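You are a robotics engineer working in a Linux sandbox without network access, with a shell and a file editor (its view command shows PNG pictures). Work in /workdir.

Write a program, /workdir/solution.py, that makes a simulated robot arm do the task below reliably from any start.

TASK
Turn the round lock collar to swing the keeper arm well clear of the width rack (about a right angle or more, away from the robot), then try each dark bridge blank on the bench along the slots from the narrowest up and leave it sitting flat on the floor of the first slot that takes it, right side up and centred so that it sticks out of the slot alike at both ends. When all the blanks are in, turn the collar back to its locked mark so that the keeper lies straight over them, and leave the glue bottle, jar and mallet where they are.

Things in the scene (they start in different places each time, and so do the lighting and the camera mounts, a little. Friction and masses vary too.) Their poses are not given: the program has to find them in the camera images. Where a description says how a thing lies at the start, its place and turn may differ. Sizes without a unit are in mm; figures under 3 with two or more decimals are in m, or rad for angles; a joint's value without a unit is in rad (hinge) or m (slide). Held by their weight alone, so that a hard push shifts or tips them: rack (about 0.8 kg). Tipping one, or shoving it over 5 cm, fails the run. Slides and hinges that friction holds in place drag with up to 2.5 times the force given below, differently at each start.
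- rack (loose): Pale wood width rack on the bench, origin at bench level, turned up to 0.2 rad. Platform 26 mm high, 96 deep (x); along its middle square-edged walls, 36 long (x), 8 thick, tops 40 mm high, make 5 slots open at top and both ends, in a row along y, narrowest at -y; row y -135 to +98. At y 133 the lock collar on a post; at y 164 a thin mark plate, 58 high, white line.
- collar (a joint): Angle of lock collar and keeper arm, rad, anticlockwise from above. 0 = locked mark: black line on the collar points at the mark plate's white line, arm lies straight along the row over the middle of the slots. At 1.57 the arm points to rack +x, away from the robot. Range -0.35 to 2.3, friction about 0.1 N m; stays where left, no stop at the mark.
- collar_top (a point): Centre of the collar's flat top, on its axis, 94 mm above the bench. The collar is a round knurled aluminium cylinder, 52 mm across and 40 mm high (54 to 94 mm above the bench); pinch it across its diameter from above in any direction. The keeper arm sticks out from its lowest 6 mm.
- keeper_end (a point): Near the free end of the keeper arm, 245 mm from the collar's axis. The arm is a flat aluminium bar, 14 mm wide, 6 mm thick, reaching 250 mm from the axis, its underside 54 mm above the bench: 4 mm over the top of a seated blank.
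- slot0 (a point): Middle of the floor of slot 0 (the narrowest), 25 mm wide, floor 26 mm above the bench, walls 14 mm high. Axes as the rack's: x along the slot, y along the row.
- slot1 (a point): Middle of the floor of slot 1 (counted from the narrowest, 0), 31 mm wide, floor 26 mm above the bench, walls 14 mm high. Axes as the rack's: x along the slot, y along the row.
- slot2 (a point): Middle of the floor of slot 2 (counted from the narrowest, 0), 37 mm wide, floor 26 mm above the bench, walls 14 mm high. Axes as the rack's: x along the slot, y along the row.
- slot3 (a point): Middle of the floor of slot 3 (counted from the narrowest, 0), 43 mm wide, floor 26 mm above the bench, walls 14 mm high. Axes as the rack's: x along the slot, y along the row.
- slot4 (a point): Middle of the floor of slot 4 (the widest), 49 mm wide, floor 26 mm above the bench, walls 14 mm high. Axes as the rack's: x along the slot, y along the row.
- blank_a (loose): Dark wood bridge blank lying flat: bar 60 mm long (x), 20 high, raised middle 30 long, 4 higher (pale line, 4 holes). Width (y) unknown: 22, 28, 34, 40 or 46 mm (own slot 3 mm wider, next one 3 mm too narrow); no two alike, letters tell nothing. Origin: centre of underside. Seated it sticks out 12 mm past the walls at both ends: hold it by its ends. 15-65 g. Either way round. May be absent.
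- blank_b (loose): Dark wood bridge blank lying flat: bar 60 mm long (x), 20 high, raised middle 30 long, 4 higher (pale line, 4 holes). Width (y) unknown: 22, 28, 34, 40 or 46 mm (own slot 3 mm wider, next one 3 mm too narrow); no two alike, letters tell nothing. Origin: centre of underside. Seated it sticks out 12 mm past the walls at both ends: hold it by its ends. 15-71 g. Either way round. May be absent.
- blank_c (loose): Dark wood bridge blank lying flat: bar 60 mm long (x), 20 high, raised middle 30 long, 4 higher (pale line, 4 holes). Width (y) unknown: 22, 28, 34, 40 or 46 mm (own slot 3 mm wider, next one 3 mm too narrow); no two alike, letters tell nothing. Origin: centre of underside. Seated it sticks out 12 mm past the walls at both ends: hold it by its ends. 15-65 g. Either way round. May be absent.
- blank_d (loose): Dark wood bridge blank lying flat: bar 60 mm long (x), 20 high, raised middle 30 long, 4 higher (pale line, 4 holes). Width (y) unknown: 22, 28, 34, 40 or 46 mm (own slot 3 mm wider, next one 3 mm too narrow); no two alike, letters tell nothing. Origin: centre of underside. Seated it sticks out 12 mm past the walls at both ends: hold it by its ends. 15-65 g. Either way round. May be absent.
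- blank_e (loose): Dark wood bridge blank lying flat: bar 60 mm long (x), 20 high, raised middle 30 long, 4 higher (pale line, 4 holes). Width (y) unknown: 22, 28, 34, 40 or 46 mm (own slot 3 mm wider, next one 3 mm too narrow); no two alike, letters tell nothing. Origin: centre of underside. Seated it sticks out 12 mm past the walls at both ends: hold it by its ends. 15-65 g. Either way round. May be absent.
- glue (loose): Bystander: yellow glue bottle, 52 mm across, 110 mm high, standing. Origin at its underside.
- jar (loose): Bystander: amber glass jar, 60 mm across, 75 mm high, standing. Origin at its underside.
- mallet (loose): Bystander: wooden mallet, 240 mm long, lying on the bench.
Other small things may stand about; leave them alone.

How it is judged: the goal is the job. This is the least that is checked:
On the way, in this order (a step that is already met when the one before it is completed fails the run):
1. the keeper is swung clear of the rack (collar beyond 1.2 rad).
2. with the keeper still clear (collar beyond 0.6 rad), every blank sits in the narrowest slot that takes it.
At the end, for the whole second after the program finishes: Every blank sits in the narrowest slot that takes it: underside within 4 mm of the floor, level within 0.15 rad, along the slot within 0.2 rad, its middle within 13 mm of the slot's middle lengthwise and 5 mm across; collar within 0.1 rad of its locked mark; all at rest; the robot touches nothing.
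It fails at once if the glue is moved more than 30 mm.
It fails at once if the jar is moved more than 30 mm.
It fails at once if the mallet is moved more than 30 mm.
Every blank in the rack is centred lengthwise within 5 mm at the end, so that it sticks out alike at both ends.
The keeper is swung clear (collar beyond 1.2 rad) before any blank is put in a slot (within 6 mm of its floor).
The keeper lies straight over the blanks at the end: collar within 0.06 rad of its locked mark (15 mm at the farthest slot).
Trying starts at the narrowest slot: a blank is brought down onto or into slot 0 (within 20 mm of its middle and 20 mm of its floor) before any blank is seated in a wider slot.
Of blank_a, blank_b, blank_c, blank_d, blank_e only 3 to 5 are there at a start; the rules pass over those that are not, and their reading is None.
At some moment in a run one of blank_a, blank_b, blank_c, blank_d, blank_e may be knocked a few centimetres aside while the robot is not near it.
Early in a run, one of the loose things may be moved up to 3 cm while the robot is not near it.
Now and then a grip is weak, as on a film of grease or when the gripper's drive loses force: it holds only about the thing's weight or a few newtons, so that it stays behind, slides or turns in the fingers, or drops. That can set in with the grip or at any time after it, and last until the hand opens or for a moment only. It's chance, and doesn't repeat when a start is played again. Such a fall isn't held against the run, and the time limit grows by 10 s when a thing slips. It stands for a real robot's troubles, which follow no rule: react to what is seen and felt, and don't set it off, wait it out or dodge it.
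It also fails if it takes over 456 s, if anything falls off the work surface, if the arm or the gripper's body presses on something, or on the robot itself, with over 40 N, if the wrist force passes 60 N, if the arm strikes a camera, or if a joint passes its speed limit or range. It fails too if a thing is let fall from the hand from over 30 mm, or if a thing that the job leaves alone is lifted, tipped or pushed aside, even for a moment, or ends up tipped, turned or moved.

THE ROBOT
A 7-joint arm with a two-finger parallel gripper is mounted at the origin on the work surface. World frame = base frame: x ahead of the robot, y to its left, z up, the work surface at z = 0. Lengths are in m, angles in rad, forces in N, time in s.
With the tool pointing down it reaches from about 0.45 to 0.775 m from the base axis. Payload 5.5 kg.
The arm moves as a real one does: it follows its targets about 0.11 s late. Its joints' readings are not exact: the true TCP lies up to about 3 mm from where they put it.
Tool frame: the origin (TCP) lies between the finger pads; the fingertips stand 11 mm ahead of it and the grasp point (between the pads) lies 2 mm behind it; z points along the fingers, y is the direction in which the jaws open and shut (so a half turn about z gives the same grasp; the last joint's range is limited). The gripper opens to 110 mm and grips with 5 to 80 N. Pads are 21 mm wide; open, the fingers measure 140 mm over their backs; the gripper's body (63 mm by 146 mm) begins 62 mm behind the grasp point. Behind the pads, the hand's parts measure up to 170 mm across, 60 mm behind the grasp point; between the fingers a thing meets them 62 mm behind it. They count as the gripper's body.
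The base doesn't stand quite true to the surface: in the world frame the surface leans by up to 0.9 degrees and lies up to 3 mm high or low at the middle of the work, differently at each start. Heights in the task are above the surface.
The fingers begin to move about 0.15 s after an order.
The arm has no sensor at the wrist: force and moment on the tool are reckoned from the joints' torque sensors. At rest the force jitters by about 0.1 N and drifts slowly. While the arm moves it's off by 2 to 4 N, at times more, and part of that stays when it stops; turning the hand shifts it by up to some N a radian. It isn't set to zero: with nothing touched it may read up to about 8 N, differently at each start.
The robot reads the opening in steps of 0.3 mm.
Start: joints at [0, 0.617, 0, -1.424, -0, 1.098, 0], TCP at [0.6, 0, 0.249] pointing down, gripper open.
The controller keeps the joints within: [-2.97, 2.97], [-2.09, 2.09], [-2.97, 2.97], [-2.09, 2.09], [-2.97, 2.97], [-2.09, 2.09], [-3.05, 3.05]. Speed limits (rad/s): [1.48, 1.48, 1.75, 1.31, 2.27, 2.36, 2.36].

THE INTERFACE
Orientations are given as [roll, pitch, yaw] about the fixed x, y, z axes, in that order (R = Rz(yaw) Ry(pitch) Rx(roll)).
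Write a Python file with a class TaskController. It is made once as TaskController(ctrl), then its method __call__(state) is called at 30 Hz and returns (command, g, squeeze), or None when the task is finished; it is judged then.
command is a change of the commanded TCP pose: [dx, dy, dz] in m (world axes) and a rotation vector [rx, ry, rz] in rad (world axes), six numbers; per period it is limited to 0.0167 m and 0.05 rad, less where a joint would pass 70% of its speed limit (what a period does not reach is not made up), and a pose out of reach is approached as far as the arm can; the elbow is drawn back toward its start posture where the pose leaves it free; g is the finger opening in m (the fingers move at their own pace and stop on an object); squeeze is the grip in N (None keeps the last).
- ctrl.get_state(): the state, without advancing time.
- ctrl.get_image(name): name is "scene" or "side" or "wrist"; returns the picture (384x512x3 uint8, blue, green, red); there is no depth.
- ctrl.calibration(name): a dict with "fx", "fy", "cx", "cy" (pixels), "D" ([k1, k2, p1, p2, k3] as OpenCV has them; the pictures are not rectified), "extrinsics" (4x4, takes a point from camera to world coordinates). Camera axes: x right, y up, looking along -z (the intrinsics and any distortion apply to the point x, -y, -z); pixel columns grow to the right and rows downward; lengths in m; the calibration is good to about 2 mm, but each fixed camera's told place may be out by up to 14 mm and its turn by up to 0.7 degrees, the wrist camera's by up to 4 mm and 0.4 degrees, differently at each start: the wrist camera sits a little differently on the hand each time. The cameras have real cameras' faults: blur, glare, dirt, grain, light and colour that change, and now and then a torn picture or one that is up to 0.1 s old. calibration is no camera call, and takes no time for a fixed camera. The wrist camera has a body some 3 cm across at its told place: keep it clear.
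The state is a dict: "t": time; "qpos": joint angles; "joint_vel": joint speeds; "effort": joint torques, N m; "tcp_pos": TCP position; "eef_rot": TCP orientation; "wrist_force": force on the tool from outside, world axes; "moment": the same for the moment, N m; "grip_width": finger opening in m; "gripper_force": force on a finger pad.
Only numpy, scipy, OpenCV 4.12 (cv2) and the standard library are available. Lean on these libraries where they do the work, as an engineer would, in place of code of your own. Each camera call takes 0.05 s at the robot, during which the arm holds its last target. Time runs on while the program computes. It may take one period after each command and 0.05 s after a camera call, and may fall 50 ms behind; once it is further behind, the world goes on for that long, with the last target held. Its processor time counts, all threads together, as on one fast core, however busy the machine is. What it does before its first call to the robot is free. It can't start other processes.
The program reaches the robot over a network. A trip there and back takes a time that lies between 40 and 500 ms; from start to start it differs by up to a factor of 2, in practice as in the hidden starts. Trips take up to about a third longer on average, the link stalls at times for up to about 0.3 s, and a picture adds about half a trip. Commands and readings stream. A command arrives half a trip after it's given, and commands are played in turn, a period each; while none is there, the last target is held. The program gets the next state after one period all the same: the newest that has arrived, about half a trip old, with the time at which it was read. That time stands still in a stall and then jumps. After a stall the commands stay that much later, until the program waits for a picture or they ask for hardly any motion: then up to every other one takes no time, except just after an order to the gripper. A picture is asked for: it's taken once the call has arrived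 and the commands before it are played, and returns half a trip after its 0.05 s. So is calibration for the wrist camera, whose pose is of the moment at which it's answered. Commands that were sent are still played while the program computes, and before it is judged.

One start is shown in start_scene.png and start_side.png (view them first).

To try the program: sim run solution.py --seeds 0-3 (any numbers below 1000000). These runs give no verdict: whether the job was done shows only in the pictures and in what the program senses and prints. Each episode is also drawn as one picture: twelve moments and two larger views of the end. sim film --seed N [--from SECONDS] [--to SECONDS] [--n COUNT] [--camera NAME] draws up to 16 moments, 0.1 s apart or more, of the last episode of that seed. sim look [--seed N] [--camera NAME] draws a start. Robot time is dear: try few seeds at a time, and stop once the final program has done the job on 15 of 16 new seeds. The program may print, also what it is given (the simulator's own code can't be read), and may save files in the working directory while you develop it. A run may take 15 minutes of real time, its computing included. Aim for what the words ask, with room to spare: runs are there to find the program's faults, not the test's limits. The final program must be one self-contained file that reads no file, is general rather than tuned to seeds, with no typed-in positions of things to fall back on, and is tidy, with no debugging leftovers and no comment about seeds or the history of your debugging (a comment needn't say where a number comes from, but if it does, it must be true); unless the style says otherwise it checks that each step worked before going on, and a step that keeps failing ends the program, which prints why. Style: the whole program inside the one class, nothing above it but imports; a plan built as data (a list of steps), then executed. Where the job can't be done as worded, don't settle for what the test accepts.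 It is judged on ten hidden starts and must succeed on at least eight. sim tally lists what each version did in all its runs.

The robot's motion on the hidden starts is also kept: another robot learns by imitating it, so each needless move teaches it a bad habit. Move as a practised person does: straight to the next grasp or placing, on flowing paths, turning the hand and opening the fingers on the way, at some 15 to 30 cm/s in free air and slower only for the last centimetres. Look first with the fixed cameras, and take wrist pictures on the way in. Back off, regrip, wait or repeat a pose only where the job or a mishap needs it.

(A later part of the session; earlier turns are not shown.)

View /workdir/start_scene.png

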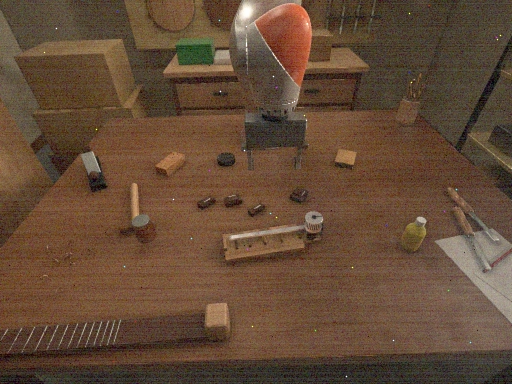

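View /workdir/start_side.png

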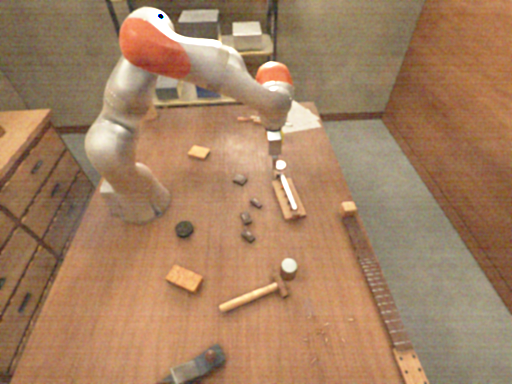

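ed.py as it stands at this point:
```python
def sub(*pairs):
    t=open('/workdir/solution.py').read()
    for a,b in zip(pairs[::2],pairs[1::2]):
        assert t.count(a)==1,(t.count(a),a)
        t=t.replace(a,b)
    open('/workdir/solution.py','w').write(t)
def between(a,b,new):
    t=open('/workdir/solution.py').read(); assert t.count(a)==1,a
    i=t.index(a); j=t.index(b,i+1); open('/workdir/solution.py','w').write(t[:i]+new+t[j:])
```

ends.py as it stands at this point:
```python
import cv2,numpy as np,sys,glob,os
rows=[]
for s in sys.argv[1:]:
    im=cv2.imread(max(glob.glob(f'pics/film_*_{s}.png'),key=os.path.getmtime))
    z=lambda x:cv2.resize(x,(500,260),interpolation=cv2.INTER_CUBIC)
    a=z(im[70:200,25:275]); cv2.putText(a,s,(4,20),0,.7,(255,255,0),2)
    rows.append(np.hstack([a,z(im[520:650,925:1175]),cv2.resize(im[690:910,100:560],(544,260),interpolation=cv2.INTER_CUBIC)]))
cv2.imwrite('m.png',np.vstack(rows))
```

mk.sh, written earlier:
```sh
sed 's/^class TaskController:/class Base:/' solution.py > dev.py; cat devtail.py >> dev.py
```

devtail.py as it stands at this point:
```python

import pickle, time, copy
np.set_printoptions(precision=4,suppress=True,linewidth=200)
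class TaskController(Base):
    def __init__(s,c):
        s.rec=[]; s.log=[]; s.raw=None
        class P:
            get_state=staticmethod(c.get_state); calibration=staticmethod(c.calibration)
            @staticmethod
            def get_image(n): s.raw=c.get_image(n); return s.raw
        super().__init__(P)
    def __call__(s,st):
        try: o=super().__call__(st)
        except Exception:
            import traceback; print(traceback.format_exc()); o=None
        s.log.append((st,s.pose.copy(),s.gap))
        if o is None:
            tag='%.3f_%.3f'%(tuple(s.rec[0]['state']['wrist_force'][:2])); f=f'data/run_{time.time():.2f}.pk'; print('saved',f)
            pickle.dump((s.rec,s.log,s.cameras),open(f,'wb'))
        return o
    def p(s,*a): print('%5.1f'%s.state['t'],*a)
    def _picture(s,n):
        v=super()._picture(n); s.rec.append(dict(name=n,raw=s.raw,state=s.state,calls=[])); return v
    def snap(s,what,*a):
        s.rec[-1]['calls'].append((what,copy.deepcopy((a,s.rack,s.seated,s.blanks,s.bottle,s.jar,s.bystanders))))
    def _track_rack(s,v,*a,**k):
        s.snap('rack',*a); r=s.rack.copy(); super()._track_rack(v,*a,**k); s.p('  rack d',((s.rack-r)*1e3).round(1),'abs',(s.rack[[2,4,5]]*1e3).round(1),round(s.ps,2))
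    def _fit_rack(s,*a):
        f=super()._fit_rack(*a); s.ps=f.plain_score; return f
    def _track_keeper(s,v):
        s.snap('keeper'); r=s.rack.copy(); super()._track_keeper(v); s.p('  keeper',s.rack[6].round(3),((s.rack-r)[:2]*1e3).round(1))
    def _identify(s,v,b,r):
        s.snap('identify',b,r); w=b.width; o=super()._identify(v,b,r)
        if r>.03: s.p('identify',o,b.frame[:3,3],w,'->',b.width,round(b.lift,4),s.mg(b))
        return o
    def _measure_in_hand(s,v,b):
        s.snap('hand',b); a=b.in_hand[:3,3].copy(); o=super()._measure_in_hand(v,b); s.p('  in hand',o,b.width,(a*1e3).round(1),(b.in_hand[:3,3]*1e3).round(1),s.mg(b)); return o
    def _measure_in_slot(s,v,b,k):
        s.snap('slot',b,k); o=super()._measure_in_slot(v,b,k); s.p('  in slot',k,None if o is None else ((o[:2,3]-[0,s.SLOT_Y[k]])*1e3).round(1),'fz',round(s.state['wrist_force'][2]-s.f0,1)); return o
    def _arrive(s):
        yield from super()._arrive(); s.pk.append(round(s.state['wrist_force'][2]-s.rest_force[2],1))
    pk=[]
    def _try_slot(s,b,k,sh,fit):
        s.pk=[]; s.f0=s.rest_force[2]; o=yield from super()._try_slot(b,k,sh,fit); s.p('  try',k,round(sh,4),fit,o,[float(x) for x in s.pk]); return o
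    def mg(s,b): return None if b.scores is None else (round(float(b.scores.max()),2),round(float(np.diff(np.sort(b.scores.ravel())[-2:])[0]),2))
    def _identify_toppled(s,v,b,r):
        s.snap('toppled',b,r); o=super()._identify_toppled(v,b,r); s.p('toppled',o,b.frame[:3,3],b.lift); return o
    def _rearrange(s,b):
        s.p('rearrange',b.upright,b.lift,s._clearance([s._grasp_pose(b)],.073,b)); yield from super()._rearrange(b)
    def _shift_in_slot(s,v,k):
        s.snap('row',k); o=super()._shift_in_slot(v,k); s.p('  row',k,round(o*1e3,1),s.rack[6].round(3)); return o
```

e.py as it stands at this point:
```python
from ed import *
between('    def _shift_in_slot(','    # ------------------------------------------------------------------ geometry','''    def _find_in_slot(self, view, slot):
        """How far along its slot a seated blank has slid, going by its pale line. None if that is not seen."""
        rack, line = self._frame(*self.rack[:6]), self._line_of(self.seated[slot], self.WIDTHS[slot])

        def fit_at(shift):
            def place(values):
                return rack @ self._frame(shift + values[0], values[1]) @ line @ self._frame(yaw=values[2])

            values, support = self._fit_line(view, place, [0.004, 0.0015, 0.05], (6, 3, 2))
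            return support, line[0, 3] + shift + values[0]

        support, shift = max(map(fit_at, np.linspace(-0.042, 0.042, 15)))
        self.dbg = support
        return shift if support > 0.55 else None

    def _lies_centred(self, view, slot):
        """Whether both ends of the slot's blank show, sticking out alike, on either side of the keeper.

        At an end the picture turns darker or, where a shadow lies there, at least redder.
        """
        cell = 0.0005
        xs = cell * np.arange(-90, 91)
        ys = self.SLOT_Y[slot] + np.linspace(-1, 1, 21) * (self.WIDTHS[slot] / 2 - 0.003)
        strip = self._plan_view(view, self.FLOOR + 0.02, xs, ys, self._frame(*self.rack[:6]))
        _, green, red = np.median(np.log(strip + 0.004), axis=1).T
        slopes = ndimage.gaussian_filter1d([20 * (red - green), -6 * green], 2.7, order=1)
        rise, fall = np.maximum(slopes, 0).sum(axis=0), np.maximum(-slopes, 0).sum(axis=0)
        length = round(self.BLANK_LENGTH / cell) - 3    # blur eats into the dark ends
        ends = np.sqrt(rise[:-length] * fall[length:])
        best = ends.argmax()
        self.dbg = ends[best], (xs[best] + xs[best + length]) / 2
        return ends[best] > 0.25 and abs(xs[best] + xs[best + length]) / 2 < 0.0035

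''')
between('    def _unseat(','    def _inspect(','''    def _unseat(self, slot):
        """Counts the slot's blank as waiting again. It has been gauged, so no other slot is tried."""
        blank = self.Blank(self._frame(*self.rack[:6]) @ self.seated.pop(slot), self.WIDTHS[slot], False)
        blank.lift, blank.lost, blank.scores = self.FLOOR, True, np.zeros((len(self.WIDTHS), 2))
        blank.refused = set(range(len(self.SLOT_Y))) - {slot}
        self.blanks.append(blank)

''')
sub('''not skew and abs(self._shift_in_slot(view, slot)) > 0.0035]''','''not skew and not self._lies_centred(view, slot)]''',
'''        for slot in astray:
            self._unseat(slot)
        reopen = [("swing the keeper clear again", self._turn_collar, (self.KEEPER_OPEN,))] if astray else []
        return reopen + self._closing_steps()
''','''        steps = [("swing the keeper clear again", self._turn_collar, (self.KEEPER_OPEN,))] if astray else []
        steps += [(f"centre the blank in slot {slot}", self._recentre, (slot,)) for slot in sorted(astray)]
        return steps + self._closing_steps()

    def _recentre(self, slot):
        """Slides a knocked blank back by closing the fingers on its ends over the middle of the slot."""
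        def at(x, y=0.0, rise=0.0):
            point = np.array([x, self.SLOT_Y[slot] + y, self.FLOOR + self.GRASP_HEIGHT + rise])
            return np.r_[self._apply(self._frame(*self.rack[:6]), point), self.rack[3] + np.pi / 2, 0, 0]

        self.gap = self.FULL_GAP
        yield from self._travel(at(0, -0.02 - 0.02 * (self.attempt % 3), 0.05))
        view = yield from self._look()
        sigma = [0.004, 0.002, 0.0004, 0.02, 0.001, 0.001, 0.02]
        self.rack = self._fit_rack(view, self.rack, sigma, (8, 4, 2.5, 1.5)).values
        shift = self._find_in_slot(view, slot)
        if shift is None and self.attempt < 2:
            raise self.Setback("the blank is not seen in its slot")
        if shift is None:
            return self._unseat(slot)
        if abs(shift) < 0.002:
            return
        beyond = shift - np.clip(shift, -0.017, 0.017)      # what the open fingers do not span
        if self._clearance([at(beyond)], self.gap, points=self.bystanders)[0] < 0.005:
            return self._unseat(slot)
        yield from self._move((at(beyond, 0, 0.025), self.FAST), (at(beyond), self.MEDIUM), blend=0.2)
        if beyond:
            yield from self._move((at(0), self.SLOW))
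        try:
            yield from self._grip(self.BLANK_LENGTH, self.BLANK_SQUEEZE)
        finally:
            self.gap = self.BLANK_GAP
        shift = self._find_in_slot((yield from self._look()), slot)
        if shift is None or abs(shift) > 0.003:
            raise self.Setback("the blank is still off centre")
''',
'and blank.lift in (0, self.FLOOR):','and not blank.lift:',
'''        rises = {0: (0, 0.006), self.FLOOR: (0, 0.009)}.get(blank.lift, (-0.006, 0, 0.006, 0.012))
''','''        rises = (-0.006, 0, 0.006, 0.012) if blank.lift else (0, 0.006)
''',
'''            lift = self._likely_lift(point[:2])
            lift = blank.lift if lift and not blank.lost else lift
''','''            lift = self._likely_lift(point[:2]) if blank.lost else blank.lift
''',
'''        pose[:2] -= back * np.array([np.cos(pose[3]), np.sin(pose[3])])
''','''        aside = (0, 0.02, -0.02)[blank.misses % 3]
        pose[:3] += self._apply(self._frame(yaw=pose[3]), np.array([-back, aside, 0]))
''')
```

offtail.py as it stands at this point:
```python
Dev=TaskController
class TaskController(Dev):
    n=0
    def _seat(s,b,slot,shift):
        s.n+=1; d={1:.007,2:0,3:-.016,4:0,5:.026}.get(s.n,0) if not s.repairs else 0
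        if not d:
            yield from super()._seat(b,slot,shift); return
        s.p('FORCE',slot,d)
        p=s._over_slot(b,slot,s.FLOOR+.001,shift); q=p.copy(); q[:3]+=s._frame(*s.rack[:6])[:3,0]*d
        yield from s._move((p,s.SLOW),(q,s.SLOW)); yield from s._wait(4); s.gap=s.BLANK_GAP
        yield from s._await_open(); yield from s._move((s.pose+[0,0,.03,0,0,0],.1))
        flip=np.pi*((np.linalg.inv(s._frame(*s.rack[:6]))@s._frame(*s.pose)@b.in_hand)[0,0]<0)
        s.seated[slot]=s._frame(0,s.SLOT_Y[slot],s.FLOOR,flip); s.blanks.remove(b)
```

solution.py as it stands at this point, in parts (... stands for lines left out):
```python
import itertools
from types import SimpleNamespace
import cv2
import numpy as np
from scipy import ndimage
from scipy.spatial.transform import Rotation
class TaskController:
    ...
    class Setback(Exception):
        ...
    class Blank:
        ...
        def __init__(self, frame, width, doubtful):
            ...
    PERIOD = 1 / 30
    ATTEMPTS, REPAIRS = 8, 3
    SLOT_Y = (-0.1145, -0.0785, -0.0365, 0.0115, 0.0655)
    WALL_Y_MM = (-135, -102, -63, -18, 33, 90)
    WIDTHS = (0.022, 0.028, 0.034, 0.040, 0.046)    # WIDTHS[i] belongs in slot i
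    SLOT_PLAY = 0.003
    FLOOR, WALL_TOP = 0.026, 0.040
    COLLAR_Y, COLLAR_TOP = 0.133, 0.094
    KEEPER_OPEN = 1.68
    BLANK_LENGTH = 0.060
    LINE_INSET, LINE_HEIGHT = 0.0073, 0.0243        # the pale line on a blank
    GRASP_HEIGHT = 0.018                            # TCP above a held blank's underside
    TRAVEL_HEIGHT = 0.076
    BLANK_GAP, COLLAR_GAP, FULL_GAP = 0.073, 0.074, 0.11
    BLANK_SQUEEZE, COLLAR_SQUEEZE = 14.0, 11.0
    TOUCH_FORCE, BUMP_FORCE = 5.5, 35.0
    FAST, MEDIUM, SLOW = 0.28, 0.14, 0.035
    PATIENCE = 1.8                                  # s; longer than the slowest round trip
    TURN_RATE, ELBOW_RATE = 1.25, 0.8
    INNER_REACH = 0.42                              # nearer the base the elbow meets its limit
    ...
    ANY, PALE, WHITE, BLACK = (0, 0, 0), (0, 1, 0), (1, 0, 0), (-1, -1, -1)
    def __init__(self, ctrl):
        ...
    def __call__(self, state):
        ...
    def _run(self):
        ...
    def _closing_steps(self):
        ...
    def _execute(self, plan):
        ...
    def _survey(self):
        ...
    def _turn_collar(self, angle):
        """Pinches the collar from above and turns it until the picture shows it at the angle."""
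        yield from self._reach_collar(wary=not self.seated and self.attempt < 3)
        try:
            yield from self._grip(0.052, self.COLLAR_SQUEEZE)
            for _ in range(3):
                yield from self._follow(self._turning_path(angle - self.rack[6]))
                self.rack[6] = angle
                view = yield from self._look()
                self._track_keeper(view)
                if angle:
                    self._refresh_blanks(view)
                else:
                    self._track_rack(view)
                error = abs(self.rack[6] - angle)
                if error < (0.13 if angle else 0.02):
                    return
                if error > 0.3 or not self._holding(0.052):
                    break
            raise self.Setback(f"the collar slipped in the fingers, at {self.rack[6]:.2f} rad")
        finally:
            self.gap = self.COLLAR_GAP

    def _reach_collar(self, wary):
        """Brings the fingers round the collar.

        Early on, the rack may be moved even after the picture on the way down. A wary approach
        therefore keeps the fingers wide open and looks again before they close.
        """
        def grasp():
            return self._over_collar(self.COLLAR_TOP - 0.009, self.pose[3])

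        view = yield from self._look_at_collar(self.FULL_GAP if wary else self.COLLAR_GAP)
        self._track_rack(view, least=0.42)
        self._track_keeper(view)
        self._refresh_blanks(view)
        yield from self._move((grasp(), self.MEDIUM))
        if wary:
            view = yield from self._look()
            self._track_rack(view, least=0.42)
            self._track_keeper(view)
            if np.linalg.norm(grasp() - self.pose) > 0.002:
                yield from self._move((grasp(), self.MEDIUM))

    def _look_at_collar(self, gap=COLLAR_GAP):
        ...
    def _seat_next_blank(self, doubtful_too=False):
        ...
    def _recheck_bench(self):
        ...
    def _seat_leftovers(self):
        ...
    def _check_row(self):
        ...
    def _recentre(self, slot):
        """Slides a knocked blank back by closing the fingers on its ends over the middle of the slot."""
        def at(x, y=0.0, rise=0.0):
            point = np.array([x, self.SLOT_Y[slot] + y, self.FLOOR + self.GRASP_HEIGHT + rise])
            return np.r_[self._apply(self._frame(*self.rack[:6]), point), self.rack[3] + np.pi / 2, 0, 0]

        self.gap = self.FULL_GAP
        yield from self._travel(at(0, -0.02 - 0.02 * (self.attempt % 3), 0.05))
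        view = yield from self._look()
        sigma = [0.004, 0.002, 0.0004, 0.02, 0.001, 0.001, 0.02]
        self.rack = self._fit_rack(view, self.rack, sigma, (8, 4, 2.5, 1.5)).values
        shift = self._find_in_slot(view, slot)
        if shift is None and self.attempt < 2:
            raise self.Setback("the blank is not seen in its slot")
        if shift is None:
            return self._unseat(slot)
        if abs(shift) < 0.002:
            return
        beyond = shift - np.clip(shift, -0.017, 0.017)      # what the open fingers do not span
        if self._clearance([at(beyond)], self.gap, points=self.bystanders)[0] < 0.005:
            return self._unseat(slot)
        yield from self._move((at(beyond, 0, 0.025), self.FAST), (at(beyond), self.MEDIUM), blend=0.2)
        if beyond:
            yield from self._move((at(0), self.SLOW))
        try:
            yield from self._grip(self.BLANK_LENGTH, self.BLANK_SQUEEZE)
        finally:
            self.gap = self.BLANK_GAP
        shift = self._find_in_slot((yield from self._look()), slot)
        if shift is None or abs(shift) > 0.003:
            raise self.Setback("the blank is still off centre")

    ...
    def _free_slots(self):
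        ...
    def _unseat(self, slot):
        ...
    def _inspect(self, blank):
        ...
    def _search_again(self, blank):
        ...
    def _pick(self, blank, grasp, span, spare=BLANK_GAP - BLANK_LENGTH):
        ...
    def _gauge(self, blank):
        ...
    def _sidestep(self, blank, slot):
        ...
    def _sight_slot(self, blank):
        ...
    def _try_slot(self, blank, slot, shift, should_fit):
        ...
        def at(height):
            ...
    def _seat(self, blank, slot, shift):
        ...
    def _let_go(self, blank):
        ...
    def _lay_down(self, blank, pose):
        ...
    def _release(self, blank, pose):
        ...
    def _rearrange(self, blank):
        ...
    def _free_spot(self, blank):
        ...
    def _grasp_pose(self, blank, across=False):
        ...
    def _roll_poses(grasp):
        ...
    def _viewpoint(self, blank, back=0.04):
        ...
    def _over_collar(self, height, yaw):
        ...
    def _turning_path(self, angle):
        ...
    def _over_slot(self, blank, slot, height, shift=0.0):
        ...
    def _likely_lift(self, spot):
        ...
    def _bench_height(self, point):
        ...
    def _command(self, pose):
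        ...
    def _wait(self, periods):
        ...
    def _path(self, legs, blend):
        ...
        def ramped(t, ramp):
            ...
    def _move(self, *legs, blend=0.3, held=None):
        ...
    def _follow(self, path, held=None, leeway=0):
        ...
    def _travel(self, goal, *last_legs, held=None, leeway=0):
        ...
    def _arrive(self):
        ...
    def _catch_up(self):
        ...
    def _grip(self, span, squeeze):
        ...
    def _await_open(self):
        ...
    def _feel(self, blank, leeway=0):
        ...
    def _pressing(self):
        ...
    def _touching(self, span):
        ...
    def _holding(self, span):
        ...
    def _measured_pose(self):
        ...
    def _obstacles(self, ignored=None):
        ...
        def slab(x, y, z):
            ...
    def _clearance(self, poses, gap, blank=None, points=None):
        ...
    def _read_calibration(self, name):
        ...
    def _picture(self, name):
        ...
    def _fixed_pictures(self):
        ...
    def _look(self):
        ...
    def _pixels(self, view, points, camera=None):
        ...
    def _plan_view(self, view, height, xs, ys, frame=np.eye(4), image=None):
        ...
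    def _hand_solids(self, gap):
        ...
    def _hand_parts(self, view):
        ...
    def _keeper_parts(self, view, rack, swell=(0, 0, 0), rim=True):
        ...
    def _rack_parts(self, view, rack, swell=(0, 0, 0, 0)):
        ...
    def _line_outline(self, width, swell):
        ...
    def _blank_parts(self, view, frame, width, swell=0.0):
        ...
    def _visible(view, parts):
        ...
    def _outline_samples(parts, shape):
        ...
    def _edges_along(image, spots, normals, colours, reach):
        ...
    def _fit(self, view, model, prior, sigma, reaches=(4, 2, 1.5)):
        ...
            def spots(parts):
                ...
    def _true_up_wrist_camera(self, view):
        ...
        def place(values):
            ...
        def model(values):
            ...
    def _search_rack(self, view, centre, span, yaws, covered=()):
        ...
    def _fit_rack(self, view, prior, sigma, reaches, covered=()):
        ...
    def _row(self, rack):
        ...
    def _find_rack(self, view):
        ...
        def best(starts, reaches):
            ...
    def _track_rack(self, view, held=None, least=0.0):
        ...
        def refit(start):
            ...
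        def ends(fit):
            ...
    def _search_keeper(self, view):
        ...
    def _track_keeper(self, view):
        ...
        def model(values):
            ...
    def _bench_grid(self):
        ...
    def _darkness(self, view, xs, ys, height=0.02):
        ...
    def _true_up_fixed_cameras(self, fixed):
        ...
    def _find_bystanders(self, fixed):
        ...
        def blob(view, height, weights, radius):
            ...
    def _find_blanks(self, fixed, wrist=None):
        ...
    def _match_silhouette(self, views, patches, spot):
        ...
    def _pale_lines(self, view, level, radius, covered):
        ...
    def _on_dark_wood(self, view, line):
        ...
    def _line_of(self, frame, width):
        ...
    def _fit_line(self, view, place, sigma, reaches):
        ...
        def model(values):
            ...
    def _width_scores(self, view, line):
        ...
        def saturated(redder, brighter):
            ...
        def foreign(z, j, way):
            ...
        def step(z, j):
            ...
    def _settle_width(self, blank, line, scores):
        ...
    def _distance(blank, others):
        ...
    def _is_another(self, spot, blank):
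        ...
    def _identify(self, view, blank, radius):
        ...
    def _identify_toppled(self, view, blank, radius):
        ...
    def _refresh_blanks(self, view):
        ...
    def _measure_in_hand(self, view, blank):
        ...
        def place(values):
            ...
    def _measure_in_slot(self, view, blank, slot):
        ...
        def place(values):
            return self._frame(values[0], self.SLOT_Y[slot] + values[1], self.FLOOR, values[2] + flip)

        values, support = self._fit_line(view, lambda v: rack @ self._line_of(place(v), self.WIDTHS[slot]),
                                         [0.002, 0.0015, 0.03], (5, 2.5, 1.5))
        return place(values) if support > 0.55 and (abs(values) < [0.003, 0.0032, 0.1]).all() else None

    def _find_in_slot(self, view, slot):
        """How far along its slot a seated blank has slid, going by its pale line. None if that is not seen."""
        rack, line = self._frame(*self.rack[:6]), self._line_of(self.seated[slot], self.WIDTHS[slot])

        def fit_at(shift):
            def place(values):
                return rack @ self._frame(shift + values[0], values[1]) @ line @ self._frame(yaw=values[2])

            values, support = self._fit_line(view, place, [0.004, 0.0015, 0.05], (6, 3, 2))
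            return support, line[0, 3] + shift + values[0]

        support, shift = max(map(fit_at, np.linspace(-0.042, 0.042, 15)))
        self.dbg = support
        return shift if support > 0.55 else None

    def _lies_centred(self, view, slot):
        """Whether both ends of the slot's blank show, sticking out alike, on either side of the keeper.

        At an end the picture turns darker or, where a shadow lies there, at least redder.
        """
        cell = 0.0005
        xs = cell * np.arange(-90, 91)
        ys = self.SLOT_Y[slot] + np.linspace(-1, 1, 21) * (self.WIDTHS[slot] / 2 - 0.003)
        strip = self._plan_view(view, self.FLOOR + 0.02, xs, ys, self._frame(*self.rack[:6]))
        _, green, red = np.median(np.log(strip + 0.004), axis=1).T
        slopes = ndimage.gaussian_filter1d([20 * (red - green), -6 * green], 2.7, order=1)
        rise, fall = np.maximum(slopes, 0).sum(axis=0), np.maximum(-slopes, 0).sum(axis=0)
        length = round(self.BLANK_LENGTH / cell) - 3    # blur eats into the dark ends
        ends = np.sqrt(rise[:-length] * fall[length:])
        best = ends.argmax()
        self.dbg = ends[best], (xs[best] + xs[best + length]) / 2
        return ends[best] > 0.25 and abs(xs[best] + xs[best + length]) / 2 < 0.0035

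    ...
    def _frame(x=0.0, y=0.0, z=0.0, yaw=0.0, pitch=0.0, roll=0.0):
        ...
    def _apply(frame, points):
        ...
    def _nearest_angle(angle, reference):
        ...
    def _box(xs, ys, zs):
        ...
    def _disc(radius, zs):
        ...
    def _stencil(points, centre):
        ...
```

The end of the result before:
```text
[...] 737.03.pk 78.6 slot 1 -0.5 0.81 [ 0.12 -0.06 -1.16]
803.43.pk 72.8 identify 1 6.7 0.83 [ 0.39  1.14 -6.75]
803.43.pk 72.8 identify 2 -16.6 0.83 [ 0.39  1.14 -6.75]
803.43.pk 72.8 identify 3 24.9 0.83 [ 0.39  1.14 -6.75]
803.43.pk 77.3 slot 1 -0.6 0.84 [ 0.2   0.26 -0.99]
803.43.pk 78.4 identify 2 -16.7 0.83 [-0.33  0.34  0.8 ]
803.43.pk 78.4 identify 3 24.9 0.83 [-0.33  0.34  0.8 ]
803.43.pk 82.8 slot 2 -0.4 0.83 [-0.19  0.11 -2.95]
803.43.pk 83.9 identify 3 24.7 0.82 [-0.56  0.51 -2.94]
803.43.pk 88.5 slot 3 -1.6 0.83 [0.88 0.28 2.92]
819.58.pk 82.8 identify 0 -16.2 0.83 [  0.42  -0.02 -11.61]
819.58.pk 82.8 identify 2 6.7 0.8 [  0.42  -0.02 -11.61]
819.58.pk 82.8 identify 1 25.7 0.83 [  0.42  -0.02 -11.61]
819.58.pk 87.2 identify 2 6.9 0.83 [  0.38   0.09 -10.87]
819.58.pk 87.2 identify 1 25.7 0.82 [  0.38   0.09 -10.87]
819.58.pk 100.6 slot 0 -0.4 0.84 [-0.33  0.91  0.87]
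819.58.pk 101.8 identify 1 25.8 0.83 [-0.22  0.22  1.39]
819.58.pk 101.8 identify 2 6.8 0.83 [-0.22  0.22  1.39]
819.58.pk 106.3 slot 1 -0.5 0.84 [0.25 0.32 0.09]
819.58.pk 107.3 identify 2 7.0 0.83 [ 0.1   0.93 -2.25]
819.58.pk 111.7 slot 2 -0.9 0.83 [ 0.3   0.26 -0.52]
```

```bash
cd /workdir && cat > e.py <<'E'
from ed import *
sub('''        self.dbg = support
        return shift if support > 0.55 else None''','''        return shift if support > 0.7 else None''',
'''    def _find_in_slot(self, view, slot):
        """How far along its slot a seated blank has slid, going by its pale line. None if that is not seen."""''',
'''    def _find_in_slot(self, view, slot, guesses):
        """How far along its slot a seated blank has slid, going by its pale line. None if unseen."""''',
'max(map(fit_at, np.linspace(-0.042, 0.042, 15)))','max(map(fit_at, guesses))',
'''        shift = self._find_in_slot(view, slot)
''','''        shift = self._find_in_slot(view, slot, np.linspace(-0.042, 0.042, 15))
''',
'''        shift = self._find_in_slot((yield from self._look()), slot)
''','''        view = yield from self._look()
        shift = self._find_in_slot(view, slot, [0.0])
''',
'''        self.dbg = ends[best], (xs[best] + xs[best + length]) / 2
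''','',
'''        if shift is None:
            return self._unseat(slot)
        if abs(shift) < 0.002:
            return
        beyond = shift - np.clip(shift, -0.017, 0.017)      # what the open fingers do not span
        if self._clearance([at(beyond)], self.gap, points=self.bystanders)[0] < 0.005:
            return self._unseat(slot)
''','''        if shift is not None and abs(shift) < 0.002:
            return
        beyond = shift and shift - np.clip(shift, -0.017, 0.017)    # what the open fingers do not span
        if shift is None or self._clearance([at(beyond)], self.gap, points=self.bystanders)[0] < 0.005:
            self._unseat(slot)
            return
''')
E
python3 e.py; python3 - <<'E'
t=open('/workdir/devtail.py').read(); t=t[:t.index('    def _shift_in_slot')]
t+='''    def _lies_centred(s,v,k):
        s.snap('row',k); o=super()._lies_centred(v,k); s.p('  row',k,o,s.rack[6].round(3)); return o
    def _find_in_slot(s,v,k,g):
        s.snap('find',k,g); o=super()._find_in_slot(v,k,g); s.p('  find',k,o and round(o*1e3,1)); return o
'''
open('/workdir/devtail.py','w').write(t)
E
python3 -m pyflakes solution.py; awk 'length>110{print FILENAME": "FNR}' solution.py; mv data/run_*.pk r4/; sh mk.sh; cat dev.py offtail.py > off.py;  sim run dev.py --seeds 700-701 | grep -v "drawn\|in hand\|try\|rack d\|identify"; sim run off.py --seeds 510 | grep -v "drawn\|in hand\|try\|rack d\|identify"; python3 ends.py 700 701 510
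```

View /workdir/m.png

```text
seed 700: ran (101.74 s, 2.46 s of it while the program computed)
  peaks (forces smoothed over 0.04 s; joint_speed as a share of its limit): {'wrist_N': 22.67, 'joint_speed': 0.56}
  printed:
      4.6   keeper -0.019 [ 0.1 -1. ]
      6.0   keeper -0.016 [0.  0.4]
      9.5   keeper 1.679 [ 0.3 -1.6]
     21.2   in slot 1 [-0.6 -0.8] fz 2.4
     30.2   in slot 0 [-0.3 -0.5] fz 1.9
     41.7   in slot 3 [-0.5  0.5] fz 1.5
    52.7 s, seat blank 4: the blank looks too wide for slot 2 but is not felt to rest on it
     61.9   in slot 4 [-0.3  0. ] fz 1.4
     70.9   in slot 2 [-0.9  1.6] fz 0.5
     72.9   keeper 1.685 [-0.1 -0.4]
     76.9   keeper 0.005 [-0.1 -0.7]
     79.3   keeper -0.012 [-0.2 -1.2]
     79.3   row 1 False -0.016
     79.3   row 0 True -0.016
     79.3   row 3 True -0.016
     79.3   row 4 True -0.016
     79.3   row 2 True -0.016
    79.3 s, withdraw and check the row: blanks off centre in slots [1]
     80.5   keeper -0.016 [-0.1 -0.7]
     80.5   row 1 False -0.018
     80.5   row 0 True -0.018
     80.5   row 3 True -0.018
     80.5   row 4 True -0.018
     80.5   row 2 True -0.018
     82.3   keeper -0.015 [ 0.1 -0.4]
     86.2   keeper 1.687 [-0.9 -0.2]
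     89.0   find 1 25.0
     91.5   find 1 -0.4
     93.6   keeper 1.695 [-0.1 -0.4]
     97.4   keeper 0.006 [-0.1 -0.2]
    100.1   keeper -0.014 [-0.1 -1.2]
    100.1   row 1 True -0.017
    100.1   row 0 True -0.017
    100.1   row 3 True -0.017
    100.1   row 4 True -0.017
    100.1   row 2 True -0.017
    done: slots [0, 1, 2, 3, 4] filled, collar at -0.017 rad
    saved data/run_1799228642.48.pk
seed 701: ran (86.08 s, 2.87 s of it while the program computed)
  peaks (forces smoothed over 0.04 s; joint_speed as a share of its limit): {'wrist_N': 24.63, 'joint_speed': 0.57}
  printed:
      5.2   keeper -0.03 [-0.6 -0.3]
      6.6   keeper -0.027 [-0.5 -0.2]
     10.1   keeper 1.662 [-0.7 -0.1]
     23.1   in slot 1 [-0.2 -0.9] fz 0.0
     33.2   in slot 2 [-0.2  0.3] fz -0.1
     43.9   in slot 3 [-0.4  0.7] fz 2.4
     53.4   in slot 0 [-0.1  0.6] fz 1.9
     56.9   keeper 1.672 [-0.3 -0.3]
     60.8   keeper 0.013 [ 0.1 -0. ]
     63.2   keeper -0.006 [-0.2 -0.8]
     63.2   row 1 False 0.002
     63.2   row 2 True 0.002
     63.2   row 3 True 0.002
     63.2   row 0 True 0.002
    63.2 s, withdraw and check the row: blanks off centre in slots [1]
     64.4   keeper 0.005 [-0.4  0.8]
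     64.4   row 1 False 0.003
     64.4   row 2 True 0.003
     64.4   row 3 True 0.003
     64.4   row 0 True 0.003
     66.2   keeper 0.0 [-0.8 -0. ]
     70.2   keeper 1.669 [-0.5  0.2]
     72.8   find 1 29.1
     75.5   find 1 -0.3
     77.5   keeper 1.676 [-0.4 -0.3]
     81.4   keeper 0.014 [0.  0.1]
     84.5   keeper -0.006 [0.  0.2]
     84.5   row 1 True 0.003
     84.5   row 2 True 0.003
     84.5   row 3 True 0.003
     84.5   row 0 True 0.003
    done: slots [0, 1, 2, 3] filled, collar at 0.003 rad
    saved data/run_1799228628.28.pk
2 run
seed 510: ran (98.14 s, 2.6 s of it while the program computed)
  peaks (forces smoothed over 0.04 s; joint_speed as a share of its limit): {'wrist_N': 25.57, 'joint_speed': 0.56}
  printed:
      4.2   keeper 0.078 [-0.3 -1.3]
      5.5   keeper 0.082 [-0.  -1.3]
      8.6   keeper 1.666 [-0.1 -0.5]
     19.1 FORCE 2 0.007
     33.6   in slot 3 [-0.6  1.2] fz 1.8
     40.1 FORCE 0 -0.016
     53.3   in slot 4 [-0.2 -0.3] fz 1.7
     59.5 FORCE 1 0.026
     63.4   keeper 1.672 [-0.4 -0.6]
     67.0   keeper 0.007 [-0.1 -0.8]
     69.8   keeper -0.008 [ 0.5 -0.2]
     69.8   row 2 False -0.009
     69.8   row 3 True -0.009
     69.8   row 0 False -0.009
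     69.8   row 4 True -0.009
     69.8   row 1 False -0.009
    69.8 s, withdraw and check the row: blanks off centre in slots [2, 0, 1]
     70.8   keeper -0.008 [-0.2  0. ]
     70.8   row 2 False -0.009
     70.8   row 3 True -0.009
     70.8   row 0 False -0.009
     70.8   row 4 True -0.009
     70.8   row 1 False -0.009
     72.4   keeper -0.01 [-0.2 -1.1]
     76.1   keeper 1.673 [-0.6 -0.2]
     78.8   find 0 -16.2
     80.7   find 0 -0.6
     82.4   find 1 26.1
     84.9   find 1 -0.4
     86.5   find 2 7.0
     88.4   find 2 -0.5
     90.1   keeper 1.682 [-0.4 -0.6]
     93.8   keeper 0.005 [ 0.2 -0.7]
     96.5   keeper -0.008 [ 0.3 -0.4]
     96.5   row 2 True -0.013
     96.5   row 3 True -0.013
     96.5   row 0 True -0.013
     96.5   row 4 True -0.013
     96.5   row 1 True -0.013
    done: slots [0, 1, 2, 3, 4] filled, collar at -0.013 rad
    saved data/run_1799228705.38.pk
1 run
```

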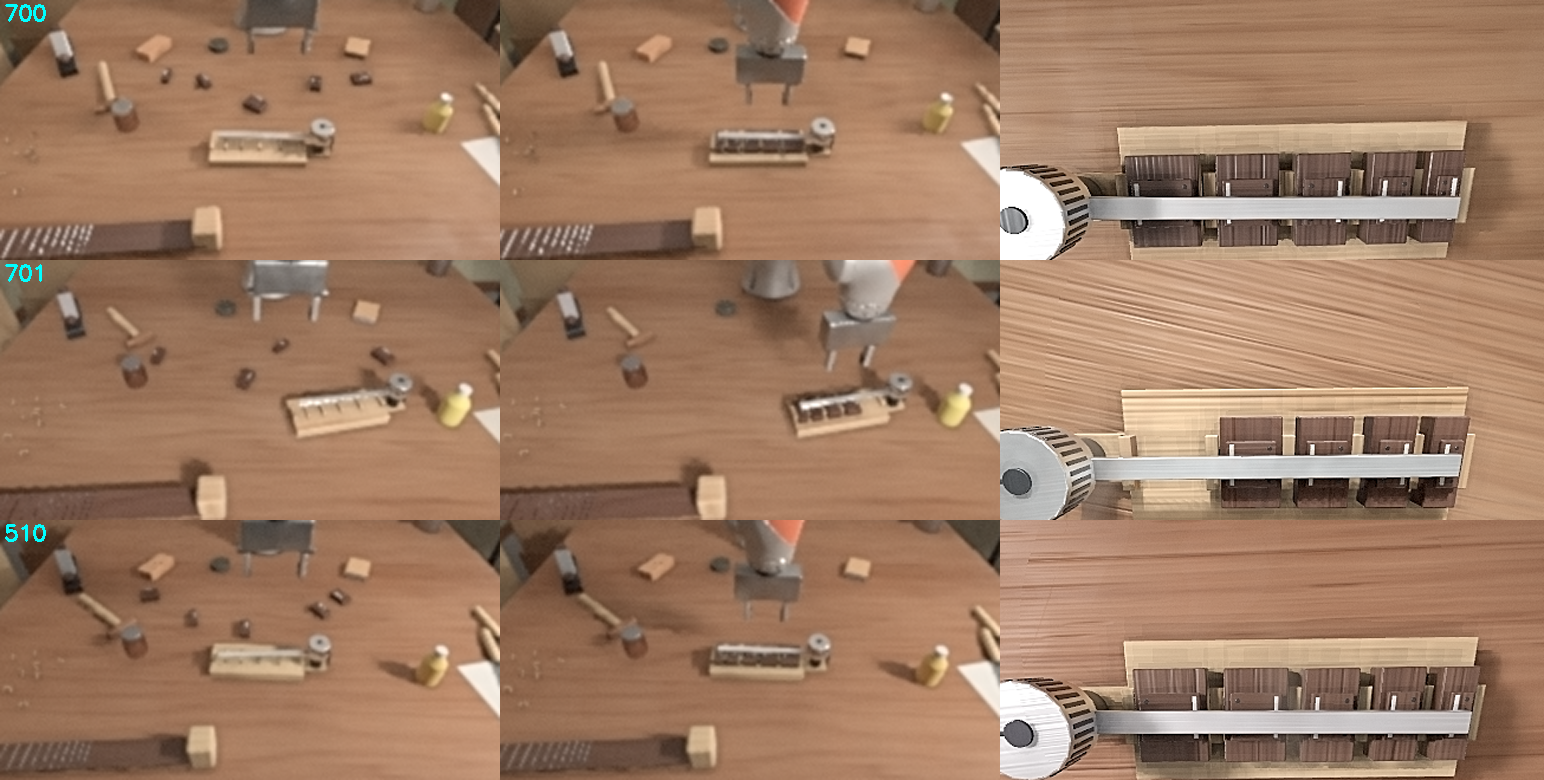

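```bash
cd /workdir && cat > e.py <<'E'
from ed import *
between('''        if shift is None and self.attempt < 2:''','''        yield from self._move((at(beyond, 0, 0.025)''','''        if shift is None:
            if self.attempt < 2:
                raise self.Setback("the blank is not seen in its slot")
            self._unseat(slot)
            return
        if abs(shift) < 0.002:
            return
        beyond = shift - np.clip(shift, -0.017, 0.017)      # what the open fingers do not span
        if self._clearance([at(beyond)], self.gap, points=self.bystanders)[0] < 0.005:
            self._unseat(slot)
            return
''')
E
python3 e.py; mv data/run_*.pk r4/; sh mk.sh; sed 's/d={1:.007,2:0,3:-.016,4:0,5:.026}/d={3:.056}/' offtail.py | cat dev.py - > off.py; sim run off.py --seeds 600 | grep -v "drawn\|in hand\|try\|rack d"; python3 ends.py 600
```

View /workdir/m.png

```text
seed 600: ran (107.13 s, 4.55 s of it while the program computed)
  peaks (forces smoothed over 0.04 s; joint_speed as a share of its limit): {'wrist_N': 27.22, 'joint_speed': 0.7}
  printed:
      4.7   keeper 0.058 [ 0.  -0.5]
      6.2   keeper 0.061 [-0.1 -0.7]
      9.6   keeper 1.679 [0.4 0.2]
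     12.6 identify True [ 0.5348  0.2071 -0.0017] 0.022 -> 0.028 0.0 (2.17, 0.45)
    16.4 s, seat blank 1: the grip has gone weak
     17.8 identify True [ 0.5241  0.1625 -0.002 ] 0.028 -> 0.028 0.0 (2.19, 0.49)
     26.4   in slot 1 [-0.2  0.9] fz 0.9
     29.4 identify True [ 0.5157 -0.1126 -0.0012] 0.034 -> 0.04 0.0 (2.51, 0.65)
     29.4 identify True [ 0.5057 -0.2394 -0.0012] 0.046 -> 0.046 0.0 (1.94, 0.25)
     40.0   in slot 3 [-0.2  1.1] fz 1.5
     41.9 identify True [ 0.5065 -0.2386 -0.0011] 0.046 -> 0.046 0.0 (2.63, 0.84)
     50.9 FORCE 4 0.056
     56.8   keeper 1.687 [ 0.  -0.1]
     60.9   keeper 0.013 [ 0.2 -0.6]
     63.8   keeper -0.004 [ 1.6 -4.1]
     63.8   row 1 True -0.005
     63.8   row 3 True -0.005
     63.8   row 4 False -0.005
    63.8 s, withdraw and check the row: blanks off centre in slots [4]
     65.5   keeper -0.006 [0.2 1.2]
     65.5   row 1 True -0.005
     65.5   row 3 True -0.005
     65.5   row 4 False -0.005
     67.7   keeper -0.007 [-0.  -0.5]
     71.7   keeper 1.672 [-0.5  0.3]
     74.0   find 4 None
    74.0 s, centre the blank in slot 4: the blank is not seen in its slot
     75.2   find 4 None
    75.2 s, centre the blank in slot 4: the blank is not seen in its slot
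     76.4   find 4 None
     77.8 identify False [ 0.5956 -0.0597  0.0261] 0.046 -> 0.046 0.026 (0.0, 0.0)
     78.9 identify False [ 0.5956 -0.0597  0.0261] 0.046 -> 0.046 0.026 (0.0, 0.0)
     78.9 toppled True [ 0.6536 -0.0497  0.0005] 0.0
     80.4 identify True [ 0.6661 -0.0511  0.0005] 0.046 -> 0.046 0.0 (1.54, 0.16)
     80.4 rearrange True 0.0 [0.]
     90.4 identify True [ 0.4725 -0.1273 -0.0007] 0.046 -> 0.046 0.0 (2.66, 0.71)
     96.5   in slot 4 [-0.4  0.2] fz -0.7
     98.0   keeper 1.686 [ 0.1 -0.1]
    102.0   keeper 0.01 [ 0.4 -0.3]
    105.0   keeper -0.006 [ 1.1 -0. ]
    105.0   row 1 True -0.006
    105.0   row 3 True -0.006
    105.0   row 4 True -0.006
    done: slots [1, 3, 4] filled, collar at -0.006 rad
    saved data/run_1799228788.60.pk
1 run
```

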